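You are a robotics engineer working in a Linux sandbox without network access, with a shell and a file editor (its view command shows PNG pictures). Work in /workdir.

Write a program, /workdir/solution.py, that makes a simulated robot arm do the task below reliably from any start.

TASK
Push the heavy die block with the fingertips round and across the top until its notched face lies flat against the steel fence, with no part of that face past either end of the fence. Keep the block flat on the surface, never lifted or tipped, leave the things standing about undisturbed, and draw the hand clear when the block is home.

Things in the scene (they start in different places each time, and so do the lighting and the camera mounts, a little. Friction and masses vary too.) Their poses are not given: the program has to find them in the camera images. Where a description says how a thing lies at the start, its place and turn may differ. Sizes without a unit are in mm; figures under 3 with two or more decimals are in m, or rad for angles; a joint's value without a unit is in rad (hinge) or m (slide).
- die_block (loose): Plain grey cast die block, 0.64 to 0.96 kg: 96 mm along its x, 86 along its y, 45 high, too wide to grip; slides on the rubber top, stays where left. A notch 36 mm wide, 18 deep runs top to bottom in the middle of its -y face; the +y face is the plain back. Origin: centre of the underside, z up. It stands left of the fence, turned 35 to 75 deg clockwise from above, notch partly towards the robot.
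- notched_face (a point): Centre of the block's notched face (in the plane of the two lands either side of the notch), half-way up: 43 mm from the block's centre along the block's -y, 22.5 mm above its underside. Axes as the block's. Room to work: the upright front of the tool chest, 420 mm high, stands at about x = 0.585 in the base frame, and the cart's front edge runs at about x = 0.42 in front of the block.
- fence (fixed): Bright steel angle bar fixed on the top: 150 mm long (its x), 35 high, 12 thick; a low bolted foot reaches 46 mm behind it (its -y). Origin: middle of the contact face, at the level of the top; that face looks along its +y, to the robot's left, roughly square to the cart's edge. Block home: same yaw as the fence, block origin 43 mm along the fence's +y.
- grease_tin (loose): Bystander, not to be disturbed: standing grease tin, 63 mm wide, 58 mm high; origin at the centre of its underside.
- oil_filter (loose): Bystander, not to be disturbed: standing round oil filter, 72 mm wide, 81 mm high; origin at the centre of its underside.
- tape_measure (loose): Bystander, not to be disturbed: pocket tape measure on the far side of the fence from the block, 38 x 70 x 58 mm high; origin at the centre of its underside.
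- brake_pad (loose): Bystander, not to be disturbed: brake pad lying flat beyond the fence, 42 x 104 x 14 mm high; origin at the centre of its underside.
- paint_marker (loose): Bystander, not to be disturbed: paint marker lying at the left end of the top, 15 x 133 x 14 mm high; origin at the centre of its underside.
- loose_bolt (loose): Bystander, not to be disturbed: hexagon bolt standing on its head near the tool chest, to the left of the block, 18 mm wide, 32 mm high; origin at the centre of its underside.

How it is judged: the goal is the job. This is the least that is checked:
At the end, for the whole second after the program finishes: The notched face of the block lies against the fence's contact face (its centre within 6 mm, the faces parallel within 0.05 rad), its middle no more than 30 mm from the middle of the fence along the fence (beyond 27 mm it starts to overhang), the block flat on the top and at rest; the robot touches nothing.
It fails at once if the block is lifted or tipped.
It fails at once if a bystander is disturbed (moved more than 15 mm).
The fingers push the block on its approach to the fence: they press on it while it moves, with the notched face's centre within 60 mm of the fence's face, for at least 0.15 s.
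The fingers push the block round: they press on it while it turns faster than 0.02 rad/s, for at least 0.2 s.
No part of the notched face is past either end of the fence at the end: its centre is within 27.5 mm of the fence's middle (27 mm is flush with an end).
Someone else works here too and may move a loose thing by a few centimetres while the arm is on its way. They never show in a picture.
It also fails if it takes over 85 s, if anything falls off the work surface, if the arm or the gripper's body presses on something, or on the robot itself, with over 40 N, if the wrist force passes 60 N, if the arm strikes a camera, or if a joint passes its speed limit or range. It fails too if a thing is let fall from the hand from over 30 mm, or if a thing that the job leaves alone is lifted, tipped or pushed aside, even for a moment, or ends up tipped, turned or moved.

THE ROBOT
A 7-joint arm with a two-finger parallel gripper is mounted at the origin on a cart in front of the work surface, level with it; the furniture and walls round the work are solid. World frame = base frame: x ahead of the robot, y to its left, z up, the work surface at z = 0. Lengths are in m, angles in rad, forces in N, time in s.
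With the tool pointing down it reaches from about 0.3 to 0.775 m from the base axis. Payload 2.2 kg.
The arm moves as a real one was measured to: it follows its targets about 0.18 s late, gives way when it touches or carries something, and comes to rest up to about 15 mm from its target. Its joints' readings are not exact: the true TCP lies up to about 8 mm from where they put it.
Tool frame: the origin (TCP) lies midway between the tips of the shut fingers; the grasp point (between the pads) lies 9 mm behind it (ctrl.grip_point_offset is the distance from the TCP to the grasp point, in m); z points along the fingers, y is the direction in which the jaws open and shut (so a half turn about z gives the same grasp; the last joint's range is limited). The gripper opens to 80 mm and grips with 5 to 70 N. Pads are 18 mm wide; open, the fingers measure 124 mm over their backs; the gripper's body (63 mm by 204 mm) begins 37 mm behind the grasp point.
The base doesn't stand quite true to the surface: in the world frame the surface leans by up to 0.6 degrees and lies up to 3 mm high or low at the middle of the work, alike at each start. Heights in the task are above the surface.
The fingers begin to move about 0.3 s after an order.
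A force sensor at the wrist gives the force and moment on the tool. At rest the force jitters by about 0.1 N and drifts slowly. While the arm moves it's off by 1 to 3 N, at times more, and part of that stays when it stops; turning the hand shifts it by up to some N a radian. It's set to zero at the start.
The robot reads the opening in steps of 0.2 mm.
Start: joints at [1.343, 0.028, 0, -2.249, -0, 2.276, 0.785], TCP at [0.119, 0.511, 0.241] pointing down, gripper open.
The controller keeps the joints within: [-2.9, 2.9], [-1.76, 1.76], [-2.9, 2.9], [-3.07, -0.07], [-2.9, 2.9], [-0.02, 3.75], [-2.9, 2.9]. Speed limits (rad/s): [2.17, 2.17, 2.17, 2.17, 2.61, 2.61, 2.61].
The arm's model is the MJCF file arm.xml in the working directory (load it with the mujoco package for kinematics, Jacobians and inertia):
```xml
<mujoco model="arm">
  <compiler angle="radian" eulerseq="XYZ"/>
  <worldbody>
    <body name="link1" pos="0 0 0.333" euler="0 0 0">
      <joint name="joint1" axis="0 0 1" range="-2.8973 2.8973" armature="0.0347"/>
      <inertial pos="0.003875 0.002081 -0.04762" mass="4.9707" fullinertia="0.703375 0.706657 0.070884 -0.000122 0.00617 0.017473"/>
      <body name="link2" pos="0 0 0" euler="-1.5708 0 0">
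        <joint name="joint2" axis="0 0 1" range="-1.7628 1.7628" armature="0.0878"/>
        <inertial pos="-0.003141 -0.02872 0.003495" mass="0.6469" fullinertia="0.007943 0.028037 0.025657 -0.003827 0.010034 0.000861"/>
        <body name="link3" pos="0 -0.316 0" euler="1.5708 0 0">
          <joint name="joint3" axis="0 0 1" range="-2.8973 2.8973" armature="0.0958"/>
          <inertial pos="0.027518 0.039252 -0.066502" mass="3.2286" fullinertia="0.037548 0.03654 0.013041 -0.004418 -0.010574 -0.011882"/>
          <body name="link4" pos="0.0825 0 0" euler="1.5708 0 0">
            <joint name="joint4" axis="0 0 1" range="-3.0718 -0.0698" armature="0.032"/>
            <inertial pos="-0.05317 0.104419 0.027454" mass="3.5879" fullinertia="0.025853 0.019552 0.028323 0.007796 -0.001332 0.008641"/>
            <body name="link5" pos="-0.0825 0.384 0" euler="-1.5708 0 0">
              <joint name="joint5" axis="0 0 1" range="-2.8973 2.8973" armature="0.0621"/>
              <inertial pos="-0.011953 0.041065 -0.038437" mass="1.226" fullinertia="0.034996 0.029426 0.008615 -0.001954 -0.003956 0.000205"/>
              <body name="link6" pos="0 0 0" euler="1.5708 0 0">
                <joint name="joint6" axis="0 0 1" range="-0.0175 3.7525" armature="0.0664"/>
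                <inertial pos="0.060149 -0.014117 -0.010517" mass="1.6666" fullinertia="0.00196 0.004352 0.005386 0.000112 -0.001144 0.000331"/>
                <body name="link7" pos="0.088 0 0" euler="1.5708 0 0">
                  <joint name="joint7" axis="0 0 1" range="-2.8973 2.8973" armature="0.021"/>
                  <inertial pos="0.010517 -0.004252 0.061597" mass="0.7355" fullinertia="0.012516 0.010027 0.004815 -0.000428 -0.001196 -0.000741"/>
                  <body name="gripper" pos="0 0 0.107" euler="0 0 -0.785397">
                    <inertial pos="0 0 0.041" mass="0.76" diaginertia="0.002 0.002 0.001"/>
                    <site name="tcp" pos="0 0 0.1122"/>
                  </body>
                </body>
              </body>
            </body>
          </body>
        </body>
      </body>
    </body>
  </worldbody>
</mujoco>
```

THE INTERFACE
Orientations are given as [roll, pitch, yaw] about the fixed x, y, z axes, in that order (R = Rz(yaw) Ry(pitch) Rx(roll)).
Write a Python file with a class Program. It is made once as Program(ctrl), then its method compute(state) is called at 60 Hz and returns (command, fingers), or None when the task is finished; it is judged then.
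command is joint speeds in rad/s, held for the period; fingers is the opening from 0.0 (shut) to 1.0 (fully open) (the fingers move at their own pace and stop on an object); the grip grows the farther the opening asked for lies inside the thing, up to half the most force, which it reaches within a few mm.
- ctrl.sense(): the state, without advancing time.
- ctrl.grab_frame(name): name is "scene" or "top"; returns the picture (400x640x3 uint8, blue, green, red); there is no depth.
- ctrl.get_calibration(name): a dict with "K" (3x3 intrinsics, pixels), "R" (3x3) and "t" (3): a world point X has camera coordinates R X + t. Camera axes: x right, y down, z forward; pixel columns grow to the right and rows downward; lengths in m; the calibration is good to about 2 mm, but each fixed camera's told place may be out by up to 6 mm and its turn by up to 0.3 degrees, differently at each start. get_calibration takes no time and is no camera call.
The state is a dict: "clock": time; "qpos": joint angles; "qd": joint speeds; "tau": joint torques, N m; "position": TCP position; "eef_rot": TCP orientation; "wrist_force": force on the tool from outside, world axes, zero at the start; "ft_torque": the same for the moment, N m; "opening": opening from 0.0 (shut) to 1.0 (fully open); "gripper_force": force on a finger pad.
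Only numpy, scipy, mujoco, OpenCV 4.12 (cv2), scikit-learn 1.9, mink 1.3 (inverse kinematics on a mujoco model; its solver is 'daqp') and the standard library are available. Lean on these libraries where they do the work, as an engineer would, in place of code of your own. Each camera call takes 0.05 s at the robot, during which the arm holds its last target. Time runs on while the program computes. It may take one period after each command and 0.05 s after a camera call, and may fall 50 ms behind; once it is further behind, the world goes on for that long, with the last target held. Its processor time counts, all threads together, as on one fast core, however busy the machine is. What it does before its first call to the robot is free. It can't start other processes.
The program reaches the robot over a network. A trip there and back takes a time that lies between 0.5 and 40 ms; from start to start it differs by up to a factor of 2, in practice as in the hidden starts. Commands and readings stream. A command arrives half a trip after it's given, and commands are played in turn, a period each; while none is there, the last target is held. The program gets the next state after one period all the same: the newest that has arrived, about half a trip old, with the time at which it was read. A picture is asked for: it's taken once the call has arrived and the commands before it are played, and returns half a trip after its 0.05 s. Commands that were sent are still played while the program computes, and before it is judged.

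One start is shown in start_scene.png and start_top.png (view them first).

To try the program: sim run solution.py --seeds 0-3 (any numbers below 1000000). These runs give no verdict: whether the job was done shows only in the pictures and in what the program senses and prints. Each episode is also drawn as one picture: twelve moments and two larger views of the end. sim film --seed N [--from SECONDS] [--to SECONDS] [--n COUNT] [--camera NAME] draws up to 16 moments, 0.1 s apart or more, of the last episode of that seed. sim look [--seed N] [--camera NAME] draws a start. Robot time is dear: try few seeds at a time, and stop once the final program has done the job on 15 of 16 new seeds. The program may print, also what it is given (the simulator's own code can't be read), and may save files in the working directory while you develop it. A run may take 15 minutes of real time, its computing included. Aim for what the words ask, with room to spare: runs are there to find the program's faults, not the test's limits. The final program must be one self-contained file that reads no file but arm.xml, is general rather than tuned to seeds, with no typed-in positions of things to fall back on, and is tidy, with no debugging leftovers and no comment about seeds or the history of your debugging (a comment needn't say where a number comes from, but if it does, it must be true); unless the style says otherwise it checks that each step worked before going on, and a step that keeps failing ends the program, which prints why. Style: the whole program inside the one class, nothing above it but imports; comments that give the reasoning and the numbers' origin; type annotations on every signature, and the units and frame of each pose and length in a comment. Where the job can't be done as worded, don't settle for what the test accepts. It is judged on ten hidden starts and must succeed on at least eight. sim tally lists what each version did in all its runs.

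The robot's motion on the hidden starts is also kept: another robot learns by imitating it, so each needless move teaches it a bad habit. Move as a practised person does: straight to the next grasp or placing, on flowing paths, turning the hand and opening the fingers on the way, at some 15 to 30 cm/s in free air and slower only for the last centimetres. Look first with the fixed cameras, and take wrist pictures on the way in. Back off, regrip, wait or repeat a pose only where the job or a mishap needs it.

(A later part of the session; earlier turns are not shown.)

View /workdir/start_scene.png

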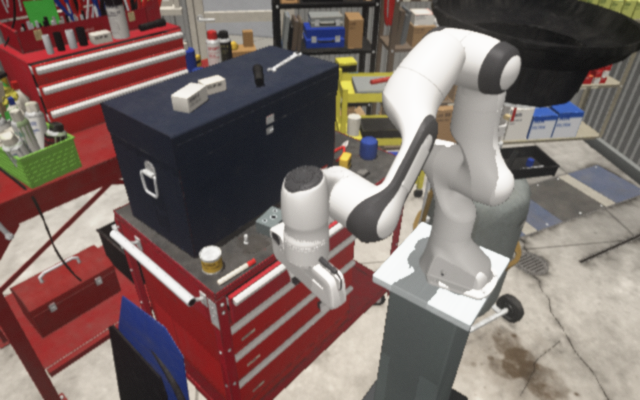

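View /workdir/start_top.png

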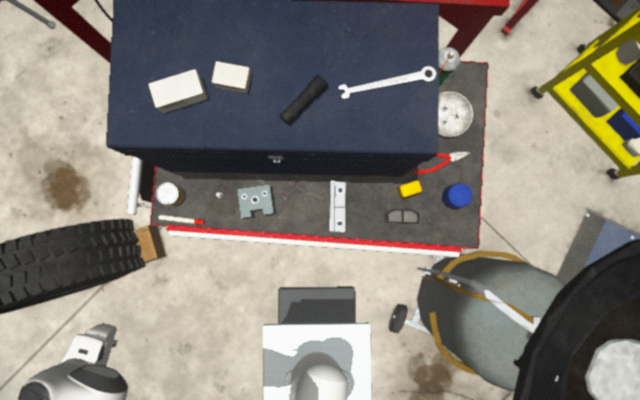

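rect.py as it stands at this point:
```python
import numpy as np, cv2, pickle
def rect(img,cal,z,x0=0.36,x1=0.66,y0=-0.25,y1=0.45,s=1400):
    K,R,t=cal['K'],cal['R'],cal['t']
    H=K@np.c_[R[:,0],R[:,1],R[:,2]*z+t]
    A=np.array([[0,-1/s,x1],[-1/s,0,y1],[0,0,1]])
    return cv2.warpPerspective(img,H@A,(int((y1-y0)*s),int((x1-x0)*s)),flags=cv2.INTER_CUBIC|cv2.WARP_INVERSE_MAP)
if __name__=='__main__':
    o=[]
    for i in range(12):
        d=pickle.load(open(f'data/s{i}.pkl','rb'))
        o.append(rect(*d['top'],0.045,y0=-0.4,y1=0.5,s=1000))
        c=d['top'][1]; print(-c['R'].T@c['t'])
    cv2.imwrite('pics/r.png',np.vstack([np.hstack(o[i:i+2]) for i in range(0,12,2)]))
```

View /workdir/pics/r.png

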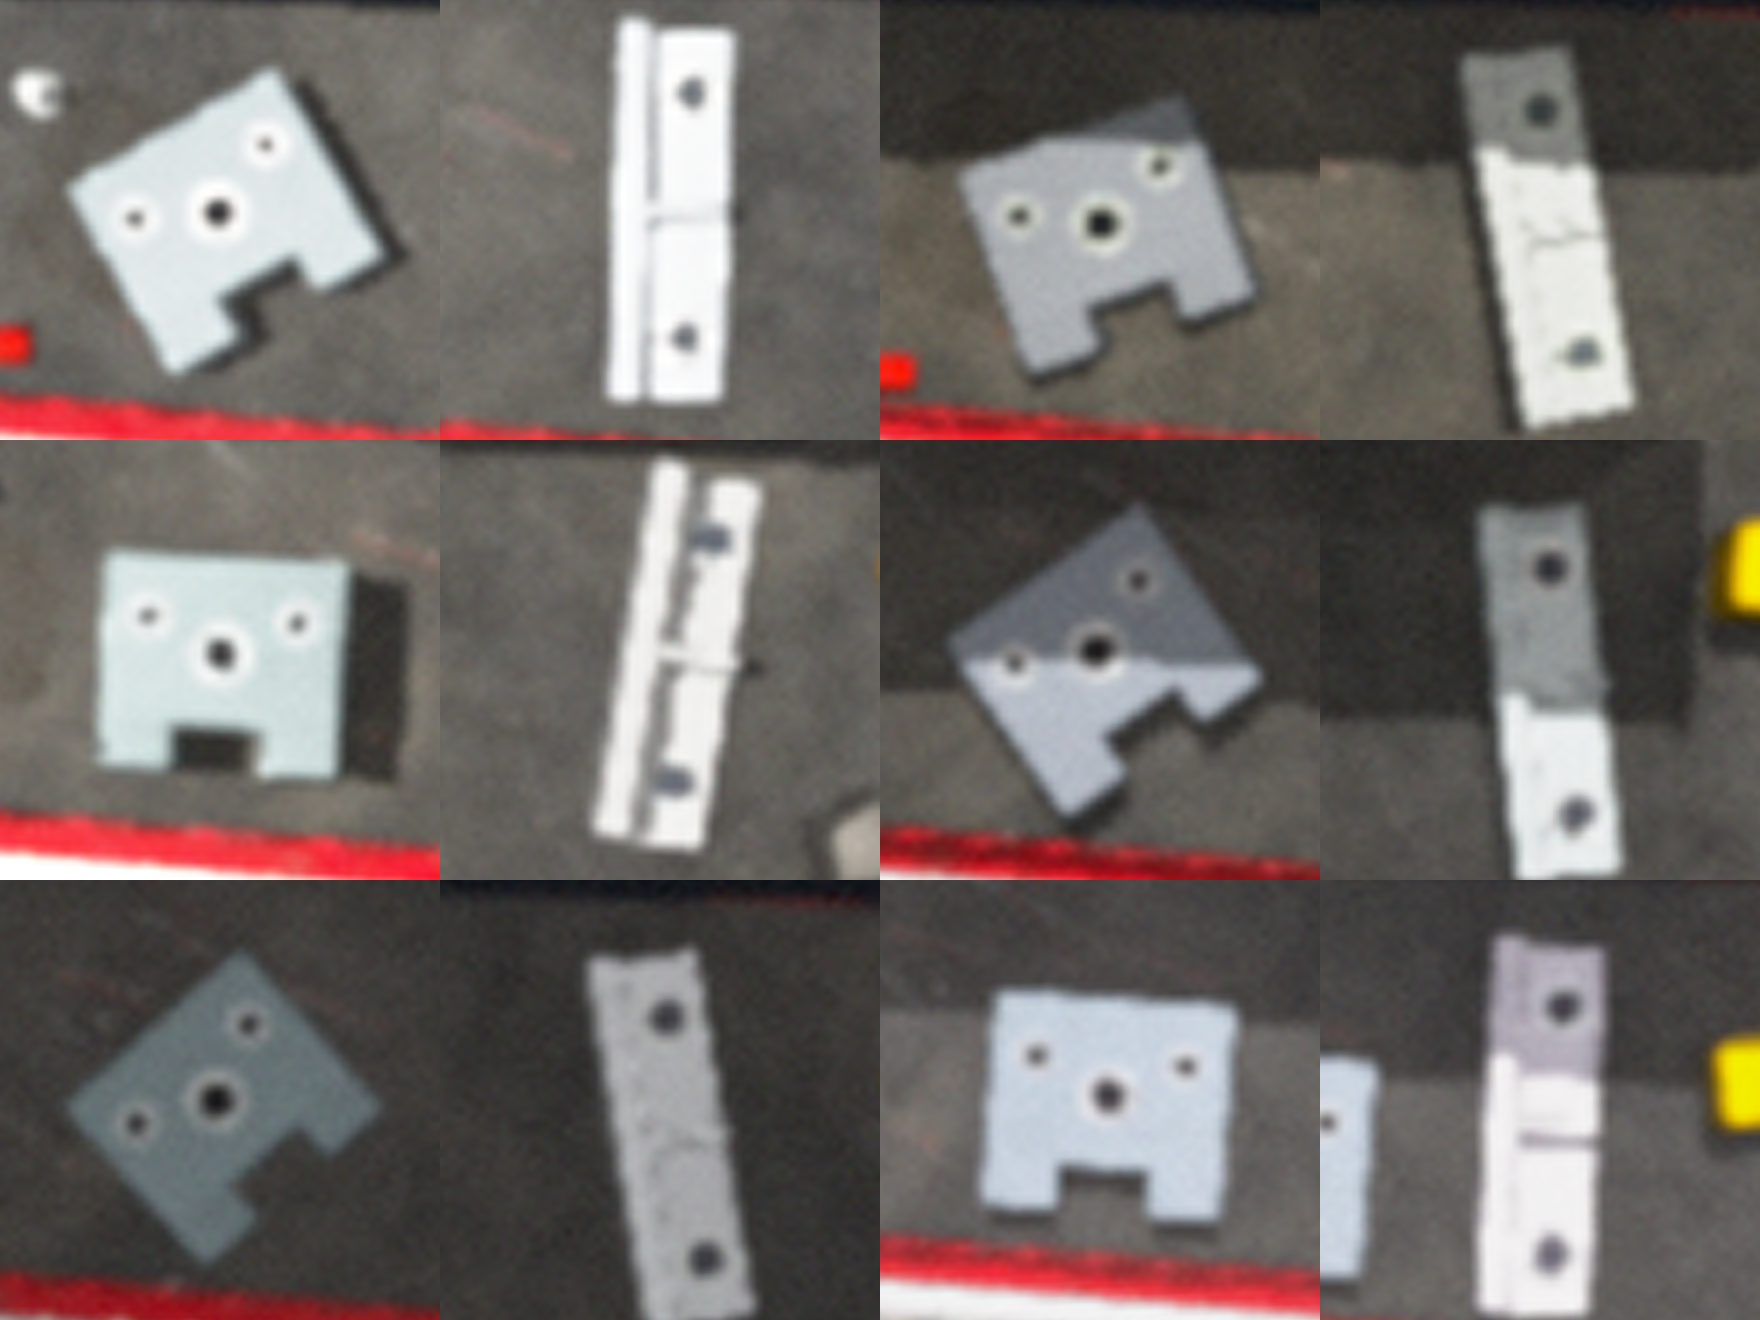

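```bash
cd /workdir; cat > exp1.py <<'E'
import numpy as np, cv2, mujoco, mink, pickle
from scipy.spatial.transform import Rotation
from scipy.interpolate import BPoly
class Program:
    BLOCK=np.array([(-48,-43),(-18,-43),(-18,-25),(18,-25),(18,-43),(48,-43),(48,43),(-48,43)])/1e3
    FENCE=np.array([(-75,-44),(75,-44),(75,0),(-75,0)])/1e3
    def __init__(s,ctrl):
        s.c=ctrl
        s.model=mujoco.MjModel.from_xml_path('arm.xml'); s.conf=mink.Configuration(s.model)
        s.task=mink.FrameTask('tcp','site',1.0,0.5); s.post=mink.PostureTask(s.model,np.array([0,0,1e-2,0,0,0,0])); s.post.set_target(np.zeros(7))
        s.g=s.run(); s.log=[]; s.frames=[]
    def compute(s,st):
        s.st=st
        r=next(s.g,None)
        if r is None: pickle.dump(dict(log=s.log,frames=s.frames,cal=s.cal,cal2=s.c.get_calibration('scene'),scene=s.c.grab_frame('scene')),open(f'data/e{int(s.cal["t"][1]*1e7)}.pkl','wb'))
        return r
    @staticmethod
    def rot(a): return np.array([[np.cos(a),-np.sin(a)],[np.sin(a),np.cos(a)]])
    def proj(s,p,z):
        X=np.concatenate([p,np.full(p.shape[:-1]+(1,),z)],-1)
        u=(X@s.cal['R'].T+s.cal['t'])@s.cal['K'].T
        return (u[...,:2]/u[...,2:]).astype(np.float32)
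    def outline(s,poly):
        P,N=[],[]
        for a,b in zip(poly,np.roll(poly,-1,0)):
            L=np.linalg.norm(b-a); t=(b-a)/L
            for d in np.linspace(.004,L-.004,int(L/.003)-1): P.append(a+t*d); N.append([t[1],-t[0]])
        return np.array(P),np.array(N)
    def search(s,g,poly,z,box,yaws):
        P,N=s.outline(poly); r=.0025; h=int(np.linalg.norm(P,axis=1).max()/r)+2
        xs=np.arange(box[0]-h*r,box[1]+h*r,r); ys=np.arange(box[2]-h*r,box[3]+h*r,r)
        im=np.log(cv2.remap(g,s.proj(np.stack(np.meshgrid(xs,ys,indexing='ij'),-1),z),None,cv2.INTER_LINEAR)+10)
        G=np.stack(np.gradient(cv2.GaussianBlur(im,(0,0),0.8)),-1); G/=np.linalg.norm(G,axis=-1,keepdims=True)+.05
        best=(-1,None)
        for a in yaws:
            T=np.zeros((2*h+1,2*h+1,2),np.float32); ij=np.rint(P@s.rot(a).T/r).astype(int)+h
            np.add.at(T,(ij[:,0],ij[:,1]),N@s.rot(a).T/len(P))
            _,v,_,(j,i)=cv2.minMaxLoc(cv2.matchTemplate(G,T,cv2.TM_CCORR))
            if v>best[0]: best=(v,np.array([xs[i+h],ys[j+h],a]))
        return best
    def refine(s,g,poly,z,pose,vis=None):
        P,N=s.outline(poly); pose=pose.copy(); d=np.arange(-6,6.1,.5)/1e3
        for it in range(4):
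            p=P@s.rot(pose[2]).T; n=N@s.rot(pose[2]).T
            pr=cv2.remap(g,s.proj(pose[:2]+p[:,None]+d[None,:,None]*n[:,None],z),None,cv2.INTER_CUBIC)
            dr=pr[:,:-1]-pr[:,1:]; m=dr.max(1,keepdims=True); w=np.maximum(dr-.5*m,0)+1e-9
            e=(w*(d[1:]+d[:-1])/2).sum(1)/w.sum(1)
            ok=m[:,0]/(pr.mean(1)+10)>.025
            if vis: ok&=vis(pose[:2]+p)
            J=np.c_[n,p[:,0]*n[:,1]-p[:,1]*n[:,0]]; W=ok/(1+(e/(.003 if it<2 else .001))**2)
            pose+=np.linalg.solve(J.T@(J*W[:,None])+np.diag([.1,.1,1e-4]),J.T@(W*e))
        return pose,ok.sum(),np.sqrt(np.mean(e[ok]**2)),np.mean(e[ok])
    def step(s,p,yaw,tilt):
        R=Rotation.from_euler('xyz',[np.pi,-tilt,yaw]).as_matrix()
        s.task.set_target(mink.SE3.from_rotation_and_translation(mink.SO3.from_matrix(R),p))
        v=mink.solve_ik(s.conf,[s.task,s.post],1/60,'daqp',damping=1e-6); s.conf.integrate_inplace(v,1/60)
        s.log.append(dict(s.st,ref=np.array(p),qc=s.conf.q.copy()))
        return v,0.0
    def grab(s):
        f=s.c.grab_frame('top'); s.frames.append((f,s.st,s.c.sense())); return f.astype(np.float32).mean(2)
    def run(s):
        s.cal=s.c.get_calibration('top'); g=s.grab(); s.conf.update(s.st['qpos'])
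        b=s.refine(g,s.BLOCK,.045,s.search(g,s.BLOCK,.045,(.44,.57,-.2,.4),np.radians(np.arange(-130,20,5)))[1])[0]
        print(b)
        mj=lambda u:u**3*(10-15*u+6*u*u)
        loc=np.array([-.072,-.025]); a=np.r_[b[:2]+s.rot(b[2])@loc,.024]; p0=s.st['position']; y0=s.st['eef_rot'][2]
        B=BPoly(np.array([p0,a+[0,0,.2],a+[0,0,.12],a])[:,None],[0,1]); T=.35
        for u in np.linspace(0,1,200): yield s.step(B(mj(u)),y0*(1-mj(min(1,u*1.3))),T*mj(min(1,u*1.3)))
        for i in range(50): yield s.step(a,0,T)
        s.grab()
        for i in range(220):
            a[:2]+=s.rot(b[2]+(-.5+(i-35)*.003 if i>35 else 0))@[.03/60,0]
            yield s.step(a,0,T)
            if i%20==19: s.grab()
        for i in range(40): yield s.step(a,0,T)
        s.grab()
        for i in range(60):
            a[:2]-=s.rot(b[2]+.4)@[.03/60,0]; yield s.step(a,0,T)
        for i in range(40): yield s.step(a,0,T)
        s.grab()
E
cat > t1.py <<'E'
from exp1 import *
import time
p=Program(None)
for i in range(12):
    d=pickle.load(open(f'data/s{i}.pkl','rb')); p.cal=d['top'][1]; g=d['top'][0].astype(np.float32).mean(2)
    t=time.process_time()
    v,b=p.search(g,p.BLOCK,.045,(.44,.57,-.2,.4),np.radians(np.arange(-130,20,5))); r=p.refine(g,p.BLOCK,.045,b)
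    v2,f=p.search(g,p.FENCE,.035,(.44,.57,-.35,.2),np.radians(np.arange(-21,22,3))); r2=p.refine(g,p.FENCE,.035,f)
    print(i,round(v,2),np.round(r[0]*[1e3,1e3,57.3],1),r[1],np.round(r[2:],4),'|',round(v2,2),np.round(r2[0]*[1e3,1e3,57.3],1),r2[1],np.round(r2[2:],4),round(time.process_time()-t,3))
E
python t1.py; sim run exp1.py --seeds 1-2; ls data pics
```

```text
0 0.39 [ 480.7  327.7 -126.5] 13 [0.0033 0.0017] | 0.37 [477.5   7.5  -3. ] 0 [nan nan] 0.107
1 0.38 [466.2 293.8  -4.9] 8 [ 0.0012 -0.0004] | 0.4 [457.  -26.8  10.3] 42 [ 0.0016 -0.0004] 0.104
2 0.35 [ 433.  -161.5    0. ] 14 [ 0.0018 -0.0011] | 0.54 [469.8 -30.    1.7] 1 [ 0. -0.] 0.103
3 0.3 [439.4 -76.8 -92.3] 20 [ 0.0005 -0.0001] | 0.41 [467.5 -90.   -3. ] 0 [nan nan] 0.1
4 0.33 [ 529.9  344.4 -134.1] 9 [ 0.0024 -0.0006] | 0.38 [ 460.  -224.6   -6.3] 1 [ 0. -0.] 0.101
5 0.31 [457.3 120.3  -9.4] 2 [0.0002 0.0001] | 0.38 [492.5 -57.5   0. ] 0 [nan nan] 0.102
6 0.3 [492.5 -90.  -80. ] 0 [nan nan] | 0.42 [452.5 -97.5   9. ] 0 [nan nan] 0.1
7 0.33 [ 440.4 -116.    -7.6] 9 [0.0009 0.    ] | 0.36 [ 483.2 -100.8   -3.7] 30 [ 0.001  -0.0002] 0.1
8 0.35 [ 445.1  273.2 -139.6] 10 [0.0031 0.0011] | 0.38 [492.5 -75.    3. ] 0 [nan nan] 0.1
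9 0.34 [447.4 -11.9 -95.2] 29 [0.0012 0.0001] | 0.42 [472.8 -18.8  -5. ] 40 [0.0007 0.    ] 0.103
10 0.3 [460.  169.4   5.8] 11 [0.0028 0.001 ] | 0.45 [ 552.3 -231.3    1.3] 32 [ 0.0021 -0.0002] 0.098
11 0.36 [453.9 273.7 -96.3] 31 [0.004  0.0028] | 0.39 [450.8 -75.   11.9] 4 [0.0016 0.0002] 0.098
seed 1: ran (12.36 s, 0.07 s of it while the program computed)
  peaks (forces smoothed over 0.04 s; joint_speed as a share of its limit): {'wrist_N': 2.7, 'joint_speed': 0.68}
  printed:
    [ 0.46615029  0.29376744 -0.08554412]
seed 2: ran (12.37 s, 0.07 s of it while the program computed)
  peaks (forces smoothed over 0.04 s; joint_speed as a share of its limit): {'wrist_N': 37.99, 'joint_speed': 0.41}
  printed:
    [ 0.52992678  0.34439727 -2.33947718]
seed 1 drawn, picture: /workdir/pics/film_16_1.png
seed 2 drawn, picture: /workdir/pics/film_16_2.png
2 run
data:
e4743476.pkl
e4917217.pkl
s0.pkl
s1.pkl
s10.pkl
s11.pkl
s2.pkl
s3.pkl
s4.pkl
s5.pkl
s6.pkl
s7.pkl
s8.pkl
s9.pkl

pics:
film_16_1.png
film_16_2.png
look_1.png
r.png
numpy/_core/fromnumeric.py:3860: RuntimeWarning: Mean of empty slice.
  return _methods._mean(a, axis=axis, dtype=dtype,
numpy/_core/_methods.py:144: RuntimeWarning: invalid value encountered in scalar divide
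  ret = ret.dtype.type(ret / rcount)
```

```bash
cd /workdir; sed -i 's|(ij\[:,0\],ij\[:,1\]),N@|(ij[:,0],ij[:,1]),-N@|' exp1.py; python t1.py
```

View /workdir/pics/film_16_2.png

```text
0 0.81 [516.6 228.6 -60.1] 121 [0.0006 0.0006] | 0.8 [505.  -40.1  -1.7] 124 [0.0013 0.001 ] 0.103
1 0.78 [506.7 229.6 -70.6] 121 [ 0.0009 -0.0004] | 0.82 [492.6 -73.9  10.3] 124 [0.0007 0.    ] 0.098
2 0.79 [476.9  18.9 -94.1] 121 [ 0.0005 -0.    ] | 0.81 [491.7 -76.3  -2.6] 124 [0.0009 0.0003] 0.102
3 0.74 [499.1  50.6 -95.1] 121 [ 0.0008 -0.0005] | 0.83 [ 486.2 -136.8   -3.1] 124 [0.0006 0.    ] 0.099
4 0.79 [500.1 164.8 -93.1] 121 [0.0007 0.    ] | 0.79 [ 506.4 -183.1   -9.4] 124 [0.001  0.0001] 0.098
5 0.77 [486.7  49.5 -86.3] 121 [ 0.0006 -0.0002] | 0.81 [ 502.  -103.7    0.6] 124 [0.0014 0.0012] 0.098
6 0.79 [492.6  10.7 -64.4] 121 [0.0004 0.    ] | 0.82 [ 490.1 -137.2    6.4] 124 [ 0.0008 -0.0002] 0.098
7 0.79 [509.  -11.5 -68.7] 121 [ 0.0003 -0.0001] | 0.83 [ 497.5 -152.3   -3.6] 124 [ 0.001  -0.0005] 0.098
8 0.8 [505.1 202.9 -43.1] 121 [0.0003 0.    ] | 0.82 [ 498.7 -119.7    2. ] 124 [0.001  0.0007] 0.097
9 0.76 [505.9  62.1 -68.3] 121 [ 0.0007 -0.0005] | 0.83 [487.5 -72.   -5.1] 124 [0.001  0.0006] 0.098
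10 0.8 [501.8  70.9 -55.1] 121 [ 0.0004 -0.0001] | 0.83 [ 487.1 -189.9    6.2] 124 [ 0.0011 -0.0009] 0.1
11 0.73 [483.9  41.1 -48.2] 121 [ 0.0005 -0.0003] | 0.84 [ 482.5 -115.5    9.3] 124 [ 0.0007 -0.0003] 0.099
```

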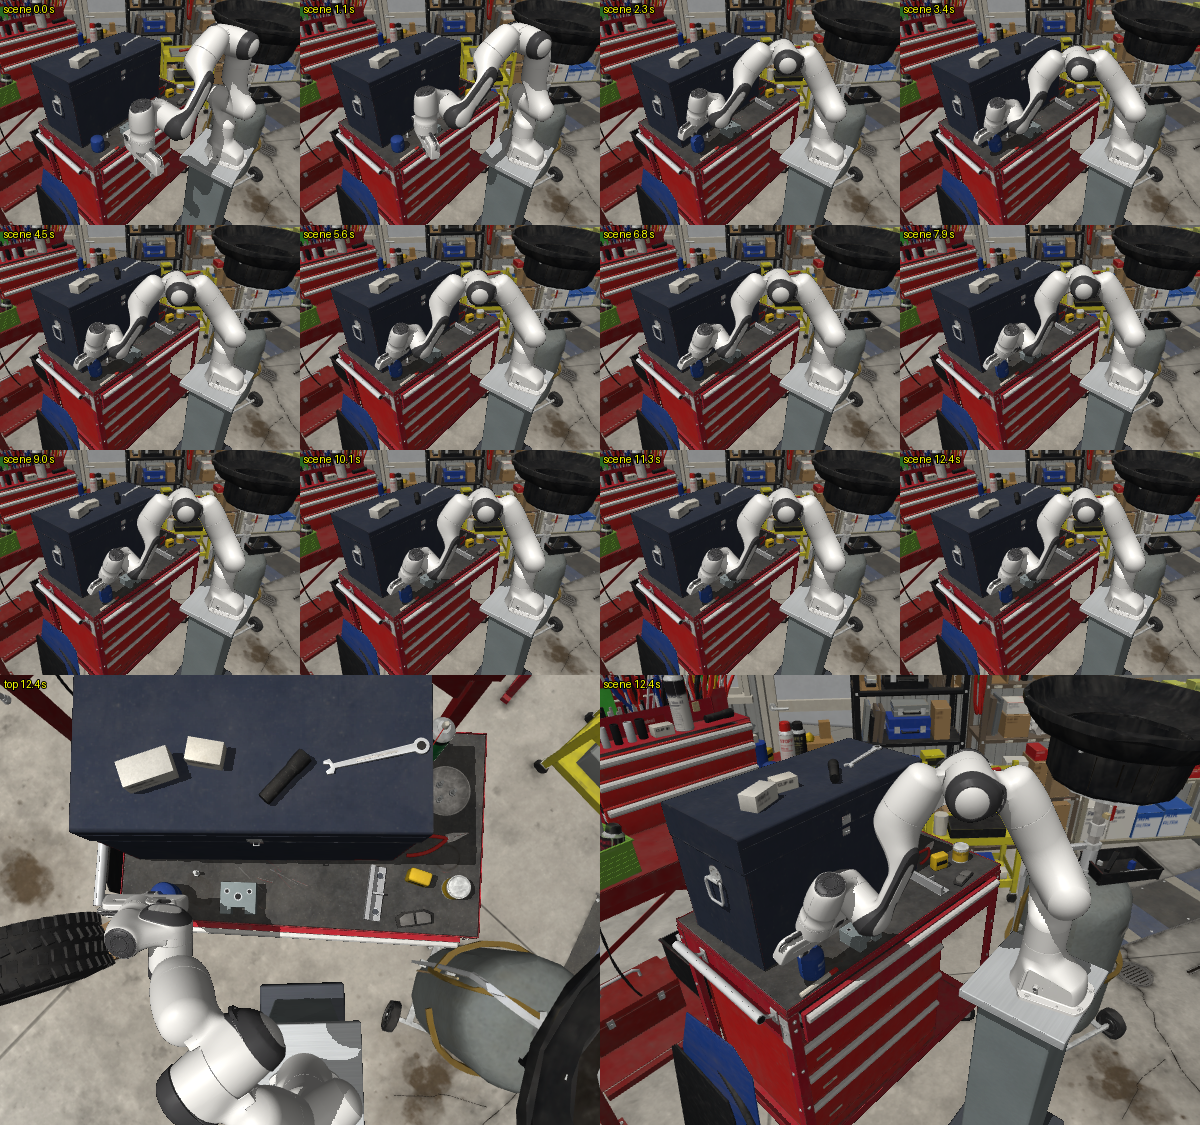

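```bash
cd /workdir; sim run exp1.py --seeds 1-2; cat > v1.py <<'E'
from rect import *
import glob
np.set_printoptions(suppress=True,linewidth=200,precision=1)
o=[]
for f in sorted(glob.glob('data/e*.pkl')):
    d=pickle.load(open(f,'rb'))
    for l in d['log'][100::12]: print(round(l['clock'],2),l['ref']*1e3,(l['position']-l['ref'])*1e3,np.degrees(l['eef_rot']),l['wrist_force'],(l['qpos']-l['qc'])*1e3)
    print([round(x[2]['clock']-x[1]['clock'],3) for x in d['frames']])
    for k in (1,3,5,7,9,11,13,14):
        im,_,st=d['frames'][k]; p=st['position']
        a=rect(im,d['cal'],.045,p[0]-.08,p[0]+.11,p[1]-.14,p[1]+.13,1700)[:320,:450]
        cv2.drawMarker(a,(int(.13*1700),int(.11*1700)),(0,0,255),0,10)
        o.append(a)
cv2.imwrite('pics/r.png',np.vstack([np.hstack(o[i:i+4]) for i in range(0,len(o),4)]))
E
python v1.py; python -c "import matplotlib"
```

View /workdir/pics/r.png

```text
seed 1: ran (12.36 s, 0.07 s of it while the program computed)
  peaks (forces smoothed over 0.04 s; joint_speed as a share of its limit): {'wrist_N': 3.87, 'joint_speed': 0.58}
  printed:
    [ 0.5067371   0.22962    -1.23165731]
seed 2: ran (12.37 s, 0.07 s of it while the program computed)
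  peaks (forces smoothed over 0.04 s; joint_speed as a share of its limit): {'wrist_N': 6.03, 'joint_speed': 0.62}; upsets: ['die_block was moved 19 mm at 2.0 s']
  printed:
    [ 0.5001194   0.16479603 -1.62397571]
seed 1 drawn, picture: /workdir/pics/film_18_1.png
seed 2 drawn, picture: /workdir/pics/film_18_2.png
2 run
1.79 [417.8 316.1 169.9] [-33.1  18.9  27. ] [179.7 -12.6  28.8] [-3.5 -0.2  0.4] [  84.8  -91.9   -5.9  -13.5  151.  -112.4 -257.2]
1.99 [440.  301.7 143. ] [-25.    9.   29.7] [179.3 -15.2  18.9] [-3.1 -0.5 -0.3] [  67.9 -108.9   -5.8  -44.4  212.9  -80.1 -308.1]
2.19 [451.9 294.  114.4] [-20.2   0.9  30.1] [179.  -17.2  10.9] [-2.9  0.6 -1.1] [  50.3 -116.1   -5.8  -73.4  228.6  -45.3 -301.9]
2.39 [457.  290.6  86.6] [-14.9  -3.1  30.2] [178.8 -18.7   5.3] [-3.5  0.4 -0.1] [  34.9 -112.8   -5.8  -79.9  195.5  -32.3 -240.3]
2.59 [458.8 289.5  62.2] [-11.3  -4.9  27.3] [178.7 -19.4   2.1] [-4.1  1.  -0.8] [  26.4 -100.5   -5.9  -75.1  151.4  -31.2 -167.4]
2.79 [459.2 289.2  43.4] [-9.2 -5.2 21.6] [178.6 -19.7   1.1] [-4.4  0.6 -0.4] [  21.7  -81.6   -6.   -65.5  116.4  -29.1 -118.4]
2.99 [459.2 289.2  31.2] [-7.8 -5.  14.5] [178.5 -19.7   0.8] [-4.6  0.2 -1. ] [ 17.9 -59.1  -6.  -52.3  85.1 -24.7 -86. ]
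3.19 [459.2 289.2  25.4] [-6.7 -4.5  7.7] [178.5 -19.7   0.8] [-4.1  0.2 -1.2] [ 15.8 -37.4  -6.  -37.4  56.3 -22.  -57.3]
3.39 [459.2 289.2  24. ] [-5.8 -3.8  2.9] [178.5 -19.7   0.7] [-4.4  0.3 -0.7] [ 15.1 -21.8  -6.  -25.4  36.7 -20.7 -37.6]
3.59 [459.2 289.2  24. ] [-5.1 -3.4  1.6] [178.5 -19.8   0.7] [-4.1  0.7 -0.9] [ 15.  -16.6  -6.  -20.5  31.  -20.5 -31.8]
3.79 [459.2 289.2  24. ] [-4.8 -3.2  1.8] [178.5 -19.8   0.7] [-4.1  0.8 -1. ] [ 15.  -16.6  -6.  -19.8  30.8 -20.5 -31.7]
3.99 [459.2 289.2  24. ] [-4.8 -3.2  1.8] [178.5 -19.8   0.7] [-4.3  0.7 -1. ] [ 15.  -16.6  -6.  -19.7  30.7 -20.5 -31.7]
4.19 [459.2 289.2  24. ] [-4.8 -3.2  1.8] [178.5 -19.8   0.7] [-4.3  0.7 -0.9] [ 15.  -16.6  -6.  -19.7  30.7 -20.5 -31.7]
4.44 [460.4 285.9  24. ] [-5.9  0.1  1.8] [178.5 -19.8   0.7] [-4.3  0.7 -0.9] [ 22.8 -15.8  -6.  -18.1  37.9 -23.4 -31.7]
4.64 [462.4 280.2  24. ] [-6.6  3.2  1.7] [178.5 -19.9   0.8] [-4.2  0.4 -0.5] [ 30.  -14.6  -6.  -15.5  41.8 -26.9 -29.8]
4.89 [464.4 274.6  24. ] [-4.7  2.2  1.9] [178.5 -20.    0.7] [-4.2  0.3 -0.6] [ 26.1 -13.5  -6.  -13.2  39.  -25.5 -29.3]
5.15 [464.7 268.8  24. ] [-3.7  5.3  1.9] [178.9 -20.    0.9] [-5.9  2.2  0.2] [ 28.5  -9.5  -6.   -7.6  42.9 -20.4 -33.9]
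5.35 [464.  262.8  24. ] [-2.4  9.1  1.9] [178.9 -20.1   0.9] [-6.1  2.1  0.6] [ 34.8  -5.   -6.   -0.2  50.6 -21.9 -37.5]
5.6 [463.5 256.8  24. ] [0.1 9.9 1.8] [179.1 -20.3   1. ] [-6.6  2.4  0.9] [ 33.4  -1.   -6.    6.5  45.  -19.7 -34.2]
5.8 [463.2 250.8  24. ] [ 1.5 12.   1.6] [179.2 -20.4   1. ] [-6.1  2.4  1.9] [ 36.    2.7  -6.   12.   48.  -19.2 -35.7]
6.05 [463.1 244.8  24. ] [ 2.4 12.2  1. ] [179.2 -20.4   1. ] [-5.7  2.3  2.1] [ 35.    5.9  -6.   15.1  45.5 -17.1 -34.3]
6.3 [463.2 238.8  24. ] [ 2.7 11.6 -0.1] [179.2 -20.4   1.1] [-5.9  2.5  1.5] [ 33.4   8.8  -6.   16.7  40.9 -15.8 -31.3]
6.5 [463.6 232.9  24. ] [ 2.7 12.4 -0.9] [179.2 -20.3   1. ] [-5.4  2.1  1.6] [ 35.2  11.2  -6.   18.1  44.8 -16.1 -33.1]
6.75 [464.2 226.9  24. ] [ 2.8 11.5 -1.8] [179.2 -20.3   1. ] [-5.6  2.1  1.7] [ 33.2  13.3  -6.   18.4  40.9 -15.  -30.7]
6.95 [464.9 220.9  24. ] [ 2.5 12.4 -2.4] [179.2 -20.2   1. ] [-5.8  2.5  1.7] [ 35.5  14.9  -6.   19.1  43.2 -15.7 -30.8]
7.2 [465.9 215.   24. ] [ 2.6 11.4 -3.1] [179.2 -20.2   1. ] [-5.9  2.   1.3] [ 33.5  16.1  -6.   18.8  40.8 -14.9 -29.7]
7.46 [467.2 209.1  24. ] [ 2.6 10.3 -3.7] [179.2 -20.2   1. ] [-5.7  1.8  1.5] [ 31.4  16.9  -6.   18.5  36.4 -14.4 -27.3]
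7.66 [468.6 203.3  24. ] [ 2.2 11.1 -4. ] [179.2 -20.1   1. ] [-5.7  1.6  1.2] [ 33.7  17.3  -6.   18.2  39.2 -15.4 -27.5]
7.91 [470.2 197.5  24. ] [ 2.3 10.  -4.2] [179.1 -20.1   1. ] [-5.4  1.5  0.9] [ 31.8  17.3  -6.   17.5  35.9 -15.2 -25.6]
8.11 [472.1 191.8  24. ] [ 1.8 10.7 -4.3] [179.1 -20.1   0.9] [-5.2  1.8  0.7] [ 34.   16.8  -6.   16.7  36.4 -16.6 -23.5]
8.36 [474.1 186.2  24. ] [ 1.8  9.5 -4.3] [179.1 -20.1   0.8] [-5.2  1.3  0. ] [ 32.   16.   -6.   15.5  33.1 -16.9 -19.6]
8.61 [475.8 182.   24. ] [ 2.2  7.1 -4.3] [179.1 -20.1   0.6] [-5.   2.  -0.7] [ 27.2  15.2  -6.   14.2  27.7 -17.  -15.5]
8.81 [475.8 182.   24. ] [ 3.3  3.3 -4.3] [179.1 -20.1   0.4] [-4.7  1.5 -0.6] [ 18.5  15.2  -6.   14.1  23.1 -14.5 -15.4]
9.01 [475.8 182.   24. ] [ 3.3  3.2 -4.3] [179.1 -20.1   0.4] [-5.   1.4 -0.6] [ 18.2  15.2  -6.   14.1  23.  -14.4 -15.5]
9.21 [475.8 182.   24. ] [ 3.3  3.2 -4.3] [179.1 -20.1   0.4] [-5.   1.4 -0.6] [ 18.2  15.2  -6.   14.1  23.  -14.4 -15.5]
9.46 [472.1 186.1  24. ] [ 6.8 -0.9 -4.4] [179.1 -20.1   0.4] [-4.5  0.8 -0.8] [  7.   18.6  -6.   18.7  28.5 -10.6 -32.2]
9.66 [468.  190.5  24. ] [ 9.1 -4.8 -5.1] [179.1 -20.    0.6] [-4.2  0.1 -0.5] [ -5.4  22.4  -4.6  21.6  29.9  -6.4 -47.6]
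9.86 [464.  194.9  24. ] [ 9.3 -5.7 -6.1] [179.3 -19.8   0.6] [-4.2  0.  -0.8] [-13.6  26.   -1.   23.4  28.5  -2.2 -51.3]
10.06 [459.9 199.4  24. ] [ 9.1 -4.7 -7. ] [179.5 -19.7   0.6] [-3.9  0.5 -0.5] [-13.8  29.6  -0.8  25.6  27.8   2.  -50.6]
10.26 [455.9 203.8  24. ] [ 8.9 -3.7 -7.6] [179.7 -19.5   0.6] [-4.   0.1 -0.5] [-14.1  32.3  -0.8  27.3  27.1   6.2 -50. ]
10.46 [455.6 204.2  24. ] [ 5.3  0.5 -7.6] [179.9 -19.5   0.6] [-4.1  0.6 -0.5] [ -4.2  30.   -0.7  23.4  24.7   6.6 -37.9]
10.66 [455.6 204.2  24. ] [ 4.4  1.6 -7.2] [180.  -19.5   0.6] [-4.1  0.5 -0.7] [ -1.5  28.4  -0.8  21.8  24.6   6.6 -35.6]
10.86 [455.6 204.2  24. ] [ 4.4  1.6 -7.2] [180.  -19.5   0.6] [-3.9  0.4 -0.7] [ -1.5  28.3  -0.8  21.8  24.6   6.6 -35.6]
[0.05, 0.05, 0.05, 0.058, 0.05, 0.05, 0.05, 0.05, 0.05, 0.058, 0.05, 0.05, 0.05, 0.05, 0.05]
1.78 [435.2 271.2 169.9] [-35.1  23.7  27.3] [179.8 -12.6  28.8] [-0.4 -1.  -0.4] [  94.2 -100.1   -6.5  -16.   136.9 -123.  -234.7]
1.98 [458.7 253.4 143. ] [-26.9  12.1  30.2] [179.4 -15.3  18.9] [-1.2 -0.8 -0.3] [  77.3 -118.2   -6.4  -47.8  219.4  -92.2 -306.5]
2.18 [471.2 243.9 114.4] [-21.4   3.4  30.6] [179.1 -17.3  10.9] [-0.7  0.3 -0.1] [  61.4 -123.7   -6.3  -78.8  263.9  -53.2 -328.3]
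2.38 [476.7 239.8  86.6] [-15.9  -1.4  30.6] [178.8 -18.7   5.3] [-1.9 -1.  -0. ] [  42.1 -118.9   -6.4  -88.4  233.2  -33.6 -272.6]
2.58 [478.5 238.4  62.2] [-12.   -3.9  27.5] [178.7 -19.4   2.2] [-1.5 -0.6  0. ] [  28.7 -105.4   -6.5  -83.6  176.7  -29.4 -191.1]
2.78 [478.9 238.1  43.4] [-9.7 -4.6 21.8] [178.6 -19.7   1.1] [-1.3 -0.4 -1. ] [  22.2  -85.3   -6.6  -72.2  132.1  -27.5 -134. ]
2.98 [479.  238.   31.2] [-8.2 -4.4 14.7] [178.5 -19.7   0.8] [-1.2 -0.9 -0.4] [ 18.1 -61.6  -6.6 -56.8  94.2 -24.2 -95.4]
3.18 [479.  238.   25.4] [-7.  -3.9  7.8] [178.5 -19.7   0.8] [-1.1 -0.9  0. ] [ 16.2 -38.9  -6.6 -40.   60.6 -22.2 -61.7]
3.38 [479. 238.  24.] [-5.9 -3.3  2.9] [178.5 -19.7   0.7] [-1.1 -0.8 -0.1] [ 15.7 -22.5  -6.6 -26.7  38.  -21.4 -38.9]
3.58 [479. 238.  24.] [-5.1 -2.9  1.5] [178.5 -19.8   0.7] [-1.2 -1.   0.1] [ 15.7 -17.1  -6.6 -21.4  31.5 -21.2 -32.2]
3.78 [479. 238.  24.] [-4.7 -2.7  1.7] [178.5 -19.8   0.7] [-1.4 -0.8  0.2] [ 15.7 -17.1  -6.6 -20.7  31.2 -21.2 -32. ]
3.98 [479. 238.  24.] [-4.7 -2.7  1.7] [178.5 -19.8   0.7] [-1.4 -0.9  0.3] [ 15.7 -17.1  -6.6 -20.6  31.1 -21.2 -32. ]
4.18 [479. 238.  24.] [-4.7 -2.7  1.7] [178.5 -19.8   0.7] [-1.3 -0.8  0.4] [ 15.7 -17.1  -6.6 -20.6  31.1 -21.2 -32. ]
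4.43 [478.8 234.5  24. ] [-4.5  0.8  1.7] [178.5 -19.8   0.7] [-1.3 -0.8  0.4] [ 23.2 -15.1  -6.6 -17.4  44.  -24.1 -38. ]
4.63 [478.5 228.5  24. ] [-3.8  4.2  1.5] [178.4 -19.9   0.8] [-1.4 -0.5  0.3] [ 30.3 -11.9  -6.6 -12.2  50.7 -27.3 -39.5]
4.89 [478.2 222.5  24. ] [-1.2  3.3  1.5] [178.5 -20.1   0.8] [-1.1 -1.  -0. ] [ 26.3  -8.8  -6.6  -7.2  47.4 -25.6 -39.8]
5.14 [476.2 217.   24. ] [1.1 4.9 1.2] [178.7 -20.2   0.9] [-1.8  0.9  0.1] [ 26.   -3.6  -6.6   0.1  48.5 -21.4 -43. ]
5.34 [473.3 211.8  24. ] [3.4 8.7 1. ] [178.9 -20.3   1. ] [-1.9  1.4  1.2] [ 31.5   2.3  -6.6   8.8  57.8 -20.4 -48.8]
5.59 [470.5 206.5  24. ] [ 5.2 11.4  0.9] [179.3 -20.5   1. ] [-2.9  2.4  3.5] [ 32.8   7.8  -6.6  16.9  51.7 -14.4 -43.2]
5.79 [468.  201.1  24. ] [ 7.2 14.6  0.8] [179.5 -20.6   1.1] [-2.5  2.7  4.8] [ 36.7  12.7  -6.6  24.4  56.7 -12.  -46.1]
6.04 [465.6 195.5  24. ] [ 8.2 14.8  0.8] [179.6 -20.7   1.2] [-2.4  2.9  4.8] [ 36.1  14.2  -6.5  27.   53.7 -10.5 -43.9]
6.3 [463.4 190.   24. ] [ 8.2 13.6  0.7] [179.5 -20.7   1.2] [-1.6  1.8  4.5] [ 33.9  13.6  -6.5  26.2  45.9 -10.2 -38.7]
6.5 [461.5 184.3  24. ] [ 8.6 14.4  0.6] [179.5 -20.7   1.2] [-2.3  1.9  4.2] [ 35.9  14.4  -6.5  26.6  54.1 -11.1 -44.8]
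6.75 [459.7 178.5  24. ] [ 8.3 13.3  0.2] [179.5 -20.7   1.2] [-1.5  2.2  4.3] [ 34.2  14.2  -6.5  25.3  48.8 -11.  -40.7]
6.95 [458.2 172.7  24. ] [ 8.4 14.1  0. ] [179.4 -20.7   1.2] [-1.9  2.2  4.4] [ 36.2  14.7  -6.5  25.4  53.6 -11.9 -43.7]
7.2 [456.8 166.9  24. ] [ 7.9 12.9 -0.6] [179.4 -20.6   1.1] [-2.2  1.8  4.1] [ 34.4  14.8  -6.5  23.7  50.9 -11.9 -42.1]
7.45 [455.7 161.   24. ] [ 7.4 12.  -1.2] [179.4 -20.6   1.1] [-1.9  1.5  3.1] [ 33.   15.4  -6.5  22.8  45.1 -11.7 -37.5]
7.65 [454.8 155.1  24. ] [ 6.9 12.2 -2.4] [179.3 -20.4   1.1] [-1.9  1.1  2.3] [ 34.4  17.6  -6.5  22.1  51.2 -13.3 -41.4]
7.91 [454.1 149.1  24. ] [ 6.  10.2 -3.8] [179.2 -20.3   1. ] [-2.   0.6  1.5] [ 31.2  19.5  -6.5  20.7  45.7 -13.6 -37.8]
8.11 [453.6 143.1  24. ] [ 5.6 11.1 -4.6] [179.2 -20.2   1. ] [-1.3  1.1  1.7] [ 33.7  21.1  -6.5  20.4  50.2 -15.1 -39.9]
8.36 [453.4 137.1  24. ] [ 5.2 10.2 -5.3] [179.2 -20.1   1. ] [-2.   0.9  1. ] [ 31.9  22.2  -6.5  19.8  47.6 -14.6 -38.3]
8.61 [453.3 132.6  24. ] [ 4.9  7.8 -5.8] [179.1 -20.1   1. ] [-1.6  0.5  0.4] [ 27.2  22.8  -6.5  19.6  36.2 -13.6 -31.6]
8.81 [453.3 132.6  24. ] [ 4.9  4.  -6. ] [179.2 -20.1   0.9] [-1.3  0.1  0.6] [ 18.3  22.8  -6.5  19.1  26.6 -10.7 -28.4]
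9.01 [453.3 132.6  24. ] [ 4.8  3.9 -6. ] [179.2 -20.    0.9] [-1.4  0.2  0.4] [ 18.   22.8  -6.5  18.8  26.5 -10.6 -28.4]
9.21 [453.3 132.6  24. ] [ 4.7  3.8 -6.1] [179.2 -20.    0.9] [-1.3 -0.1  0.1] [ 18.   22.8  -6.5  18.6  26.5 -10.6 -28.4]
9.46 [451.4 137.8  24. ] [ 6.4 -1.4 -6.2] [179.2 -20.    0.9] [-1.1 -0.3  0.3] [  4.8  24.5  -6.5  21.7  16.5  -6.1 -30.8]
9.66 [449.4 143.5  24. ] [ 7.1 -6.3 -6.6] [179.2 -19.9   0.9] [-0.9 -1.   0.2] [ -9.4  26.4  -4.9  23.1   5.3  -1.2 -31.5]
9.86 [447.4 149.1  24. ] [ 6.9 -7.7 -7. ] [179.4 -19.8   1. ] [-1.1 -0.8 -0.4] [-17.8  28.1  -1.7  24.7  -6.5   3.7 -27.7]
10.06 [445.3 154.7  24. ] [ 6.5 -6.8 -7.1] [179.6 -19.8   1.3] [-1.3 -0.8  0.3] [-17.8  29.7  -1.6  27.1 -18.6   8.5 -20. ]
10.26 [443.3 160.4  24. ] [ 6.2 -6.1 -7.1] [179.8 -19.7   1.4] [-1.4 -1.2 -0.1] [-18.4  30.6  -1.6  28.7 -25.9  13.3 -15.7]
10.46 [443.1 160.9  24. ] [ 4.3 -0.8 -6.9] [-180.   -19.6    1.5] [-1.4 -0.6 -0.1] [ -7.1  29.8  -1.6  26.9 -16.5  13.7 -15.1]
10.66 [443.1 160.9  24. ] [ 3.7  0.6 -6.8] [-179.9  -19.6    1.5] [-1.2 -0.8 -0.3] [ -4.   29.3  -1.6  26.4 -15.2  13.7 -13.9]
10.86 [443.1 160.9  24. ] [ 3.7  0.6 -6.8] [-179.9  -19.6    1.5] [-1.3 -0.9 -0.1] [ -4.   29.3  -1.6  26.4 -15.1  13.7 -13.9]
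[0.05, 0.05, 0.058, 0.05, 0.05, 0.05, 0.058, 0.05, 0.05, 0.05, 0.058, 0.05, 0.05, 0.05, 0.058]
Traceback (most recent call last):
  File "<string>", line 1, in <module>
    import matplotlib
ModuleNotFoundError: No module named 'matplotlib'
```

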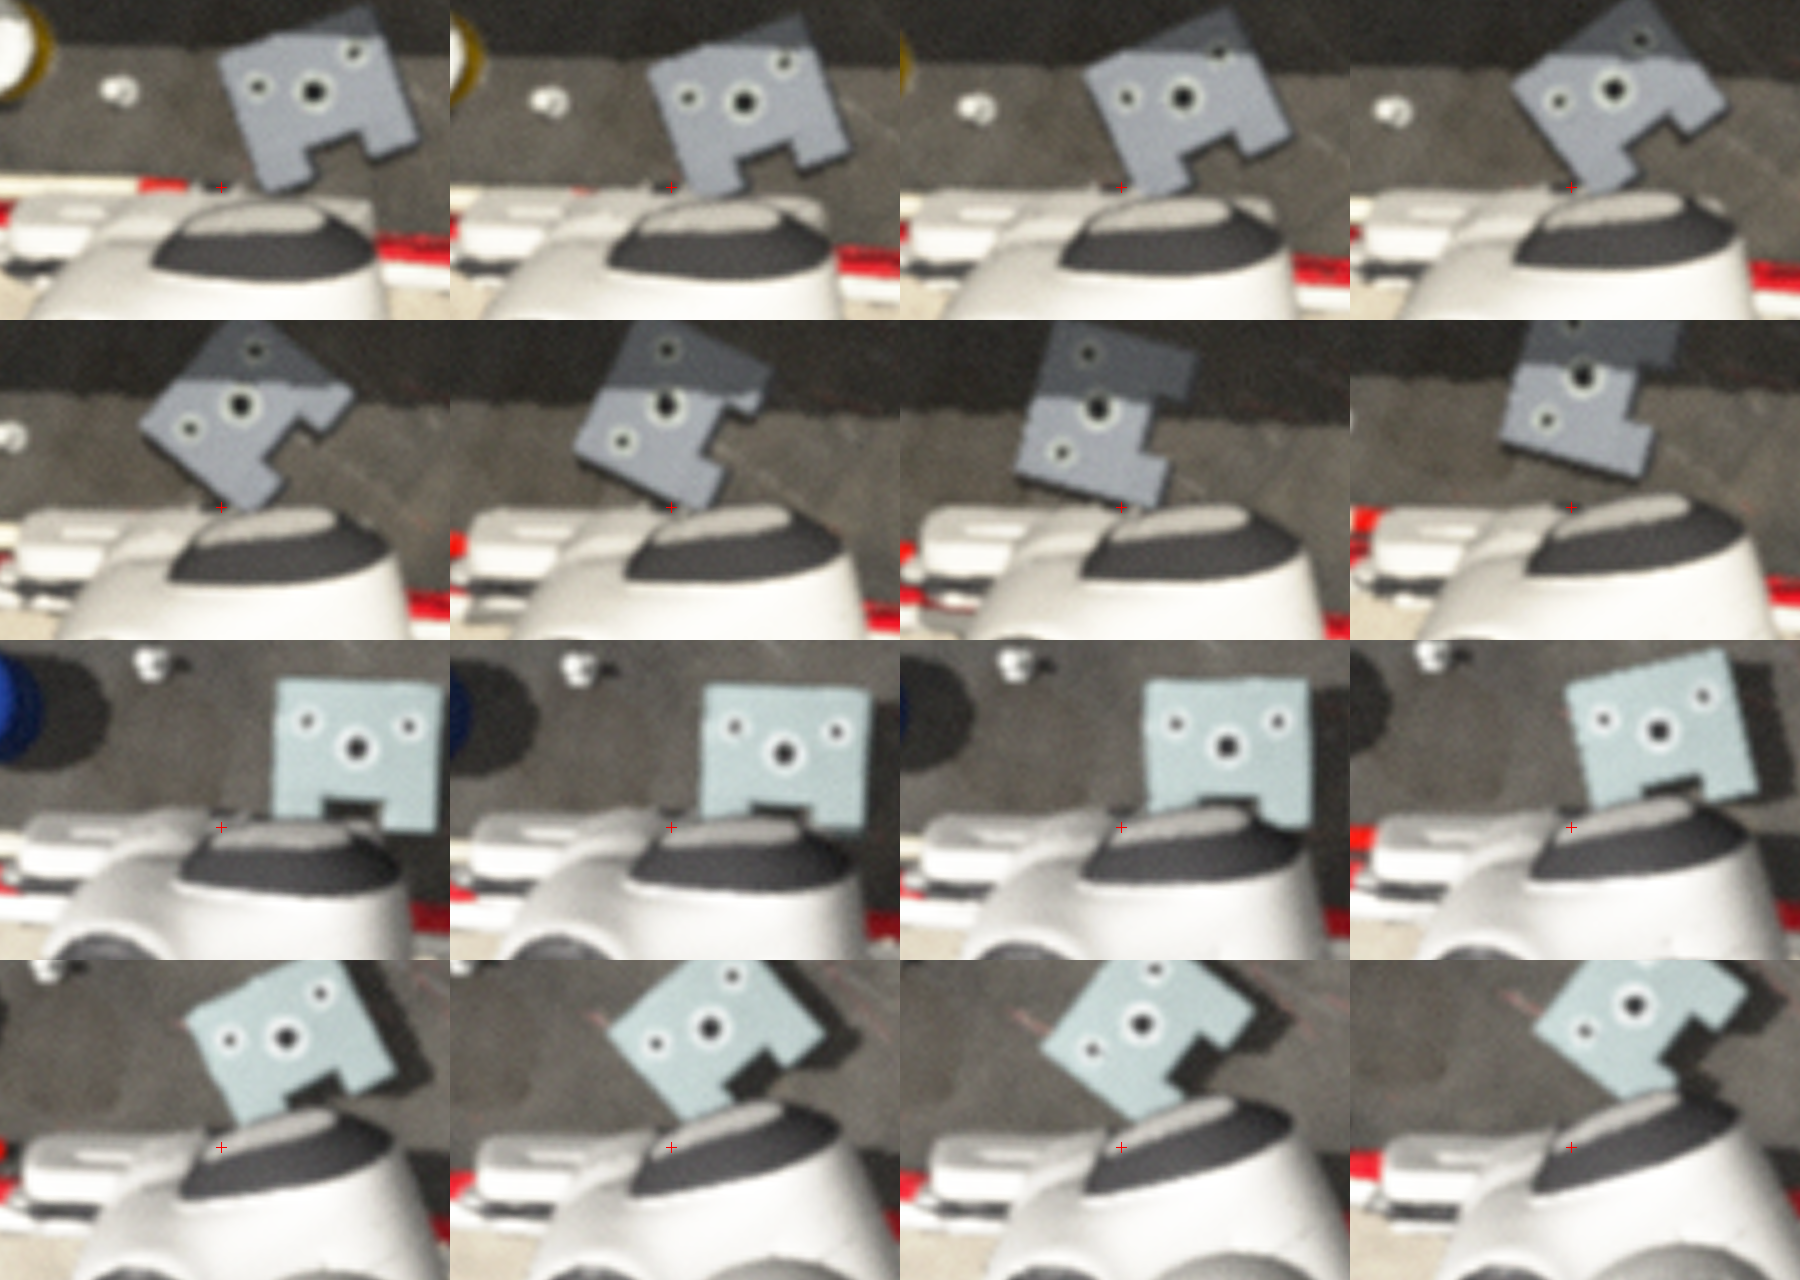

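```bash
cd /workdir; cat > id.py <<'E'
import numpy as np,pickle,glob,mujoco
np.set_printoptions(suppress=True,linewidth=200,precision=2)
m=mujoco.MjModel.from_xml_path('arm.xml'); D=mujoco.MjData(m)
for f in sorted(glob.glob('data/e*.pkl')):
    L=pickle.load(open(f,'rb'))['log']
    t=np.array([l['clock'] for l in L]); q,qd,qc,tau=[np.array([l[k] for l in L]) for k in('qpos','qd','qc','tau')]
    print(q[250],q[-1])
    for j in (0,1,3,4,5,6):
        best=[]
        for dl in np.arange(0,.16,.01):
            e=np.interp(t-dl,t,qc[:,j])-q[:,j]; ok=abs(qd[:,j])>.015
            from scipy.signal import savgol_filter as sg
            A=np.c_[qd[:,j],np.sign(qd[:,j]),np.ones(len(t)),sg(qd[:,j],9,2,1,1/60)][ok]; x=np.linalg.lstsq(A,e[ok],rcond=None)[0]
            best.append((np.std(A@x-e[ok]),dl,x))
        b=min(best,key=lambda z:z[0]); print(j+1,round(b[0]*1e3,1),b[1],b[2]*1e3)
    print(np.c_[t,qd[:,0]*100,np.r_[0,np.diff(qc[:,0])]*6000][345:395:2].T)
E
python id.py
cat > ik.py <<'E'
from exp1 import *
np.set_printoptions(suppress=True,linewidth=200,precision=2)
mj=lambda u:u**3*(10-15*u+6*u*u)
for a in ([.46,.3,.027],[.54,.3,.027],[.42,.0,.027]):
    s=Program(None); s.st={}; s.conf.update(np.array([1.343, 0.028, 0, -2.249, -0, 2.276, 0.785]))
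    s.post=mink.PostureTask(s.model,np.array([0,0,.4e-2,0,1e-2,0,0]),gain=.1); s.post.set_target(np.zeros(7))
    a=np.array(a);B=BPoly(np.array([[0.1185, 0.511, 0.2405],a+[0,0,.2],a+[0,0,.12],a])[:,None],[0,1])
    V=[s.step(B(mj(u)),1.343*(1-mj(min(1,u*1.3))),.38*mj(min(1,u*1.3)))[0] for u in np.linspace(0,1,170)]
    print(s.conf.q,np.abs(V[1:]).max(0))
    for y in np.linspace(a[1],-.15,200): s.step([a[0],y,a[2]],0,.38)
    print(s.conf.q)
E
python ik.py
```

```text
[ 0.49  0.51 -0.01 -2.27 -1.24  2.96  2.47] [ 0.29  0.51 -0.   -2.31 -1.58  3.05  2.63]
1 3.7 0.01 [143.26  12.48  -9.07  12.61]
2 3.1 0.09 [150.15  22.31 -11.9    1.79]
4 4.4 0.15 [112.25  16.9    1.87   9.18]
5 2.0 0.07 [102.27  13.69 -13.69   1.77]
6 3.1 0.13 [65.13  7.16  7.16  3.35]
7 4.8 0.14 [53.51 14.54 14.54  3.26]
[[ 6.13  6.17  6.2   6.28  6.32  6.35  6.38  6.42  6.45  6.48  6.52  6.55  6.58  6.67  6.7   6.73  6.77  6.8   6.83  6.87  6.9   6.93  6.97  7.05  7.08]
 [-5.75 -5.89 -6.2  -6.65 -6.48 -6.17 -5.84 -5.54 -5.4  -5.57 -5.65 -5.88 -6.26 -6.71 -6.72 -6.12 -5.68 -5.63 -5.59 -5.66 -5.61 -5.99 -6.23 -6.69 -6.75]
 [-6.64 -6.65 -6.67 -6.68 -6.7  -6.72 -6.73 -6.74 -6.76 -6.77 -6.78 -6.8  -6.81 -6.82 -6.83 -6.84 -6.86 -6.87 -6.88 -6.89 -6.89 -6.9  -6.91 -6.92 -6.93]]
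[ 0.36  0.51 -0.01 -2.28 -1.34  3.    2.45] [ 0.2   0.48 -0.   -2.34 -1.86  3.08  2.8 ]
1 4.0 0.0 [154.64  14.32  -8.29  14.33]
2 7.9 0.0 [249.49  13.86  -5.3   20.9 ]
4 4.2 0.15 [105.27  18.47   1.23   7.17]
5 1.5 0.08 [91.74 21.88 -6.58  1.23]
6 4.2 0.15 [46.68  6.74  6.74  2.91]
7 4.4 0.15 [43.31 13.75 13.75  3.01]
[[ 6.12  6.16  6.19  6.28  6.32  6.35  6.38  6.42  6.45  6.48  6.52  6.55  6.58  6.67  6.7   6.73  6.77  6.8   6.83  6.87  6.9   6.93  6.97  7.05  7.08]
 [-4.93 -5.16 -5.27 -5.81 -5.61 -5.06 -4.8  -4.54 -4.38 -4.5  -4.63 -4.97 -5.29 -5.96 -5.78 -5.34 -5.07 -4.85 -4.77 -4.9  -5.06 -5.15 -5.57 -6.21 -6.01]
 [-5.62 -5.64 -5.67 -5.69 -5.72 -5.74 -5.76 -5.79 -5.81 -5.83 -5.85 -5.88 -5.9  -5.92 -5.94 -5.97 -5.99 -6.01 -6.03 -6.05 -6.07 -6.09 -6.11 -6.13 -6.15]]
[ 1.13  0.6  -0.47 -2.38  0.    3.21  1.55] [1.93 0.75 2.18 0.38 0.81 0.66 1.34]
Traceback (most recent call last):
  File "/workdir/ik.py", line 10, in <module>
    for y in np.linspace(a[1],-.15,200): s.step([a[0],y,a[2]],0,.38)
                                         ~~~~~~^^^^^^^^^^^^^^^^^^^^^
  File "/workdir/exp1.py", line 55, in step
    s.task.set_target(mink.SE3.from_rotation_and_translation(mink.SO3.from_matrix(R),p))
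                      ~~~~~~~~~~~~~~~~~~~~~~~~~~~~~~~~~~~~~~^^^^^^^^^^^^^^^^^^^^^^^^^^^
AttributeError: 'list' object has no attribute 'shape'
```

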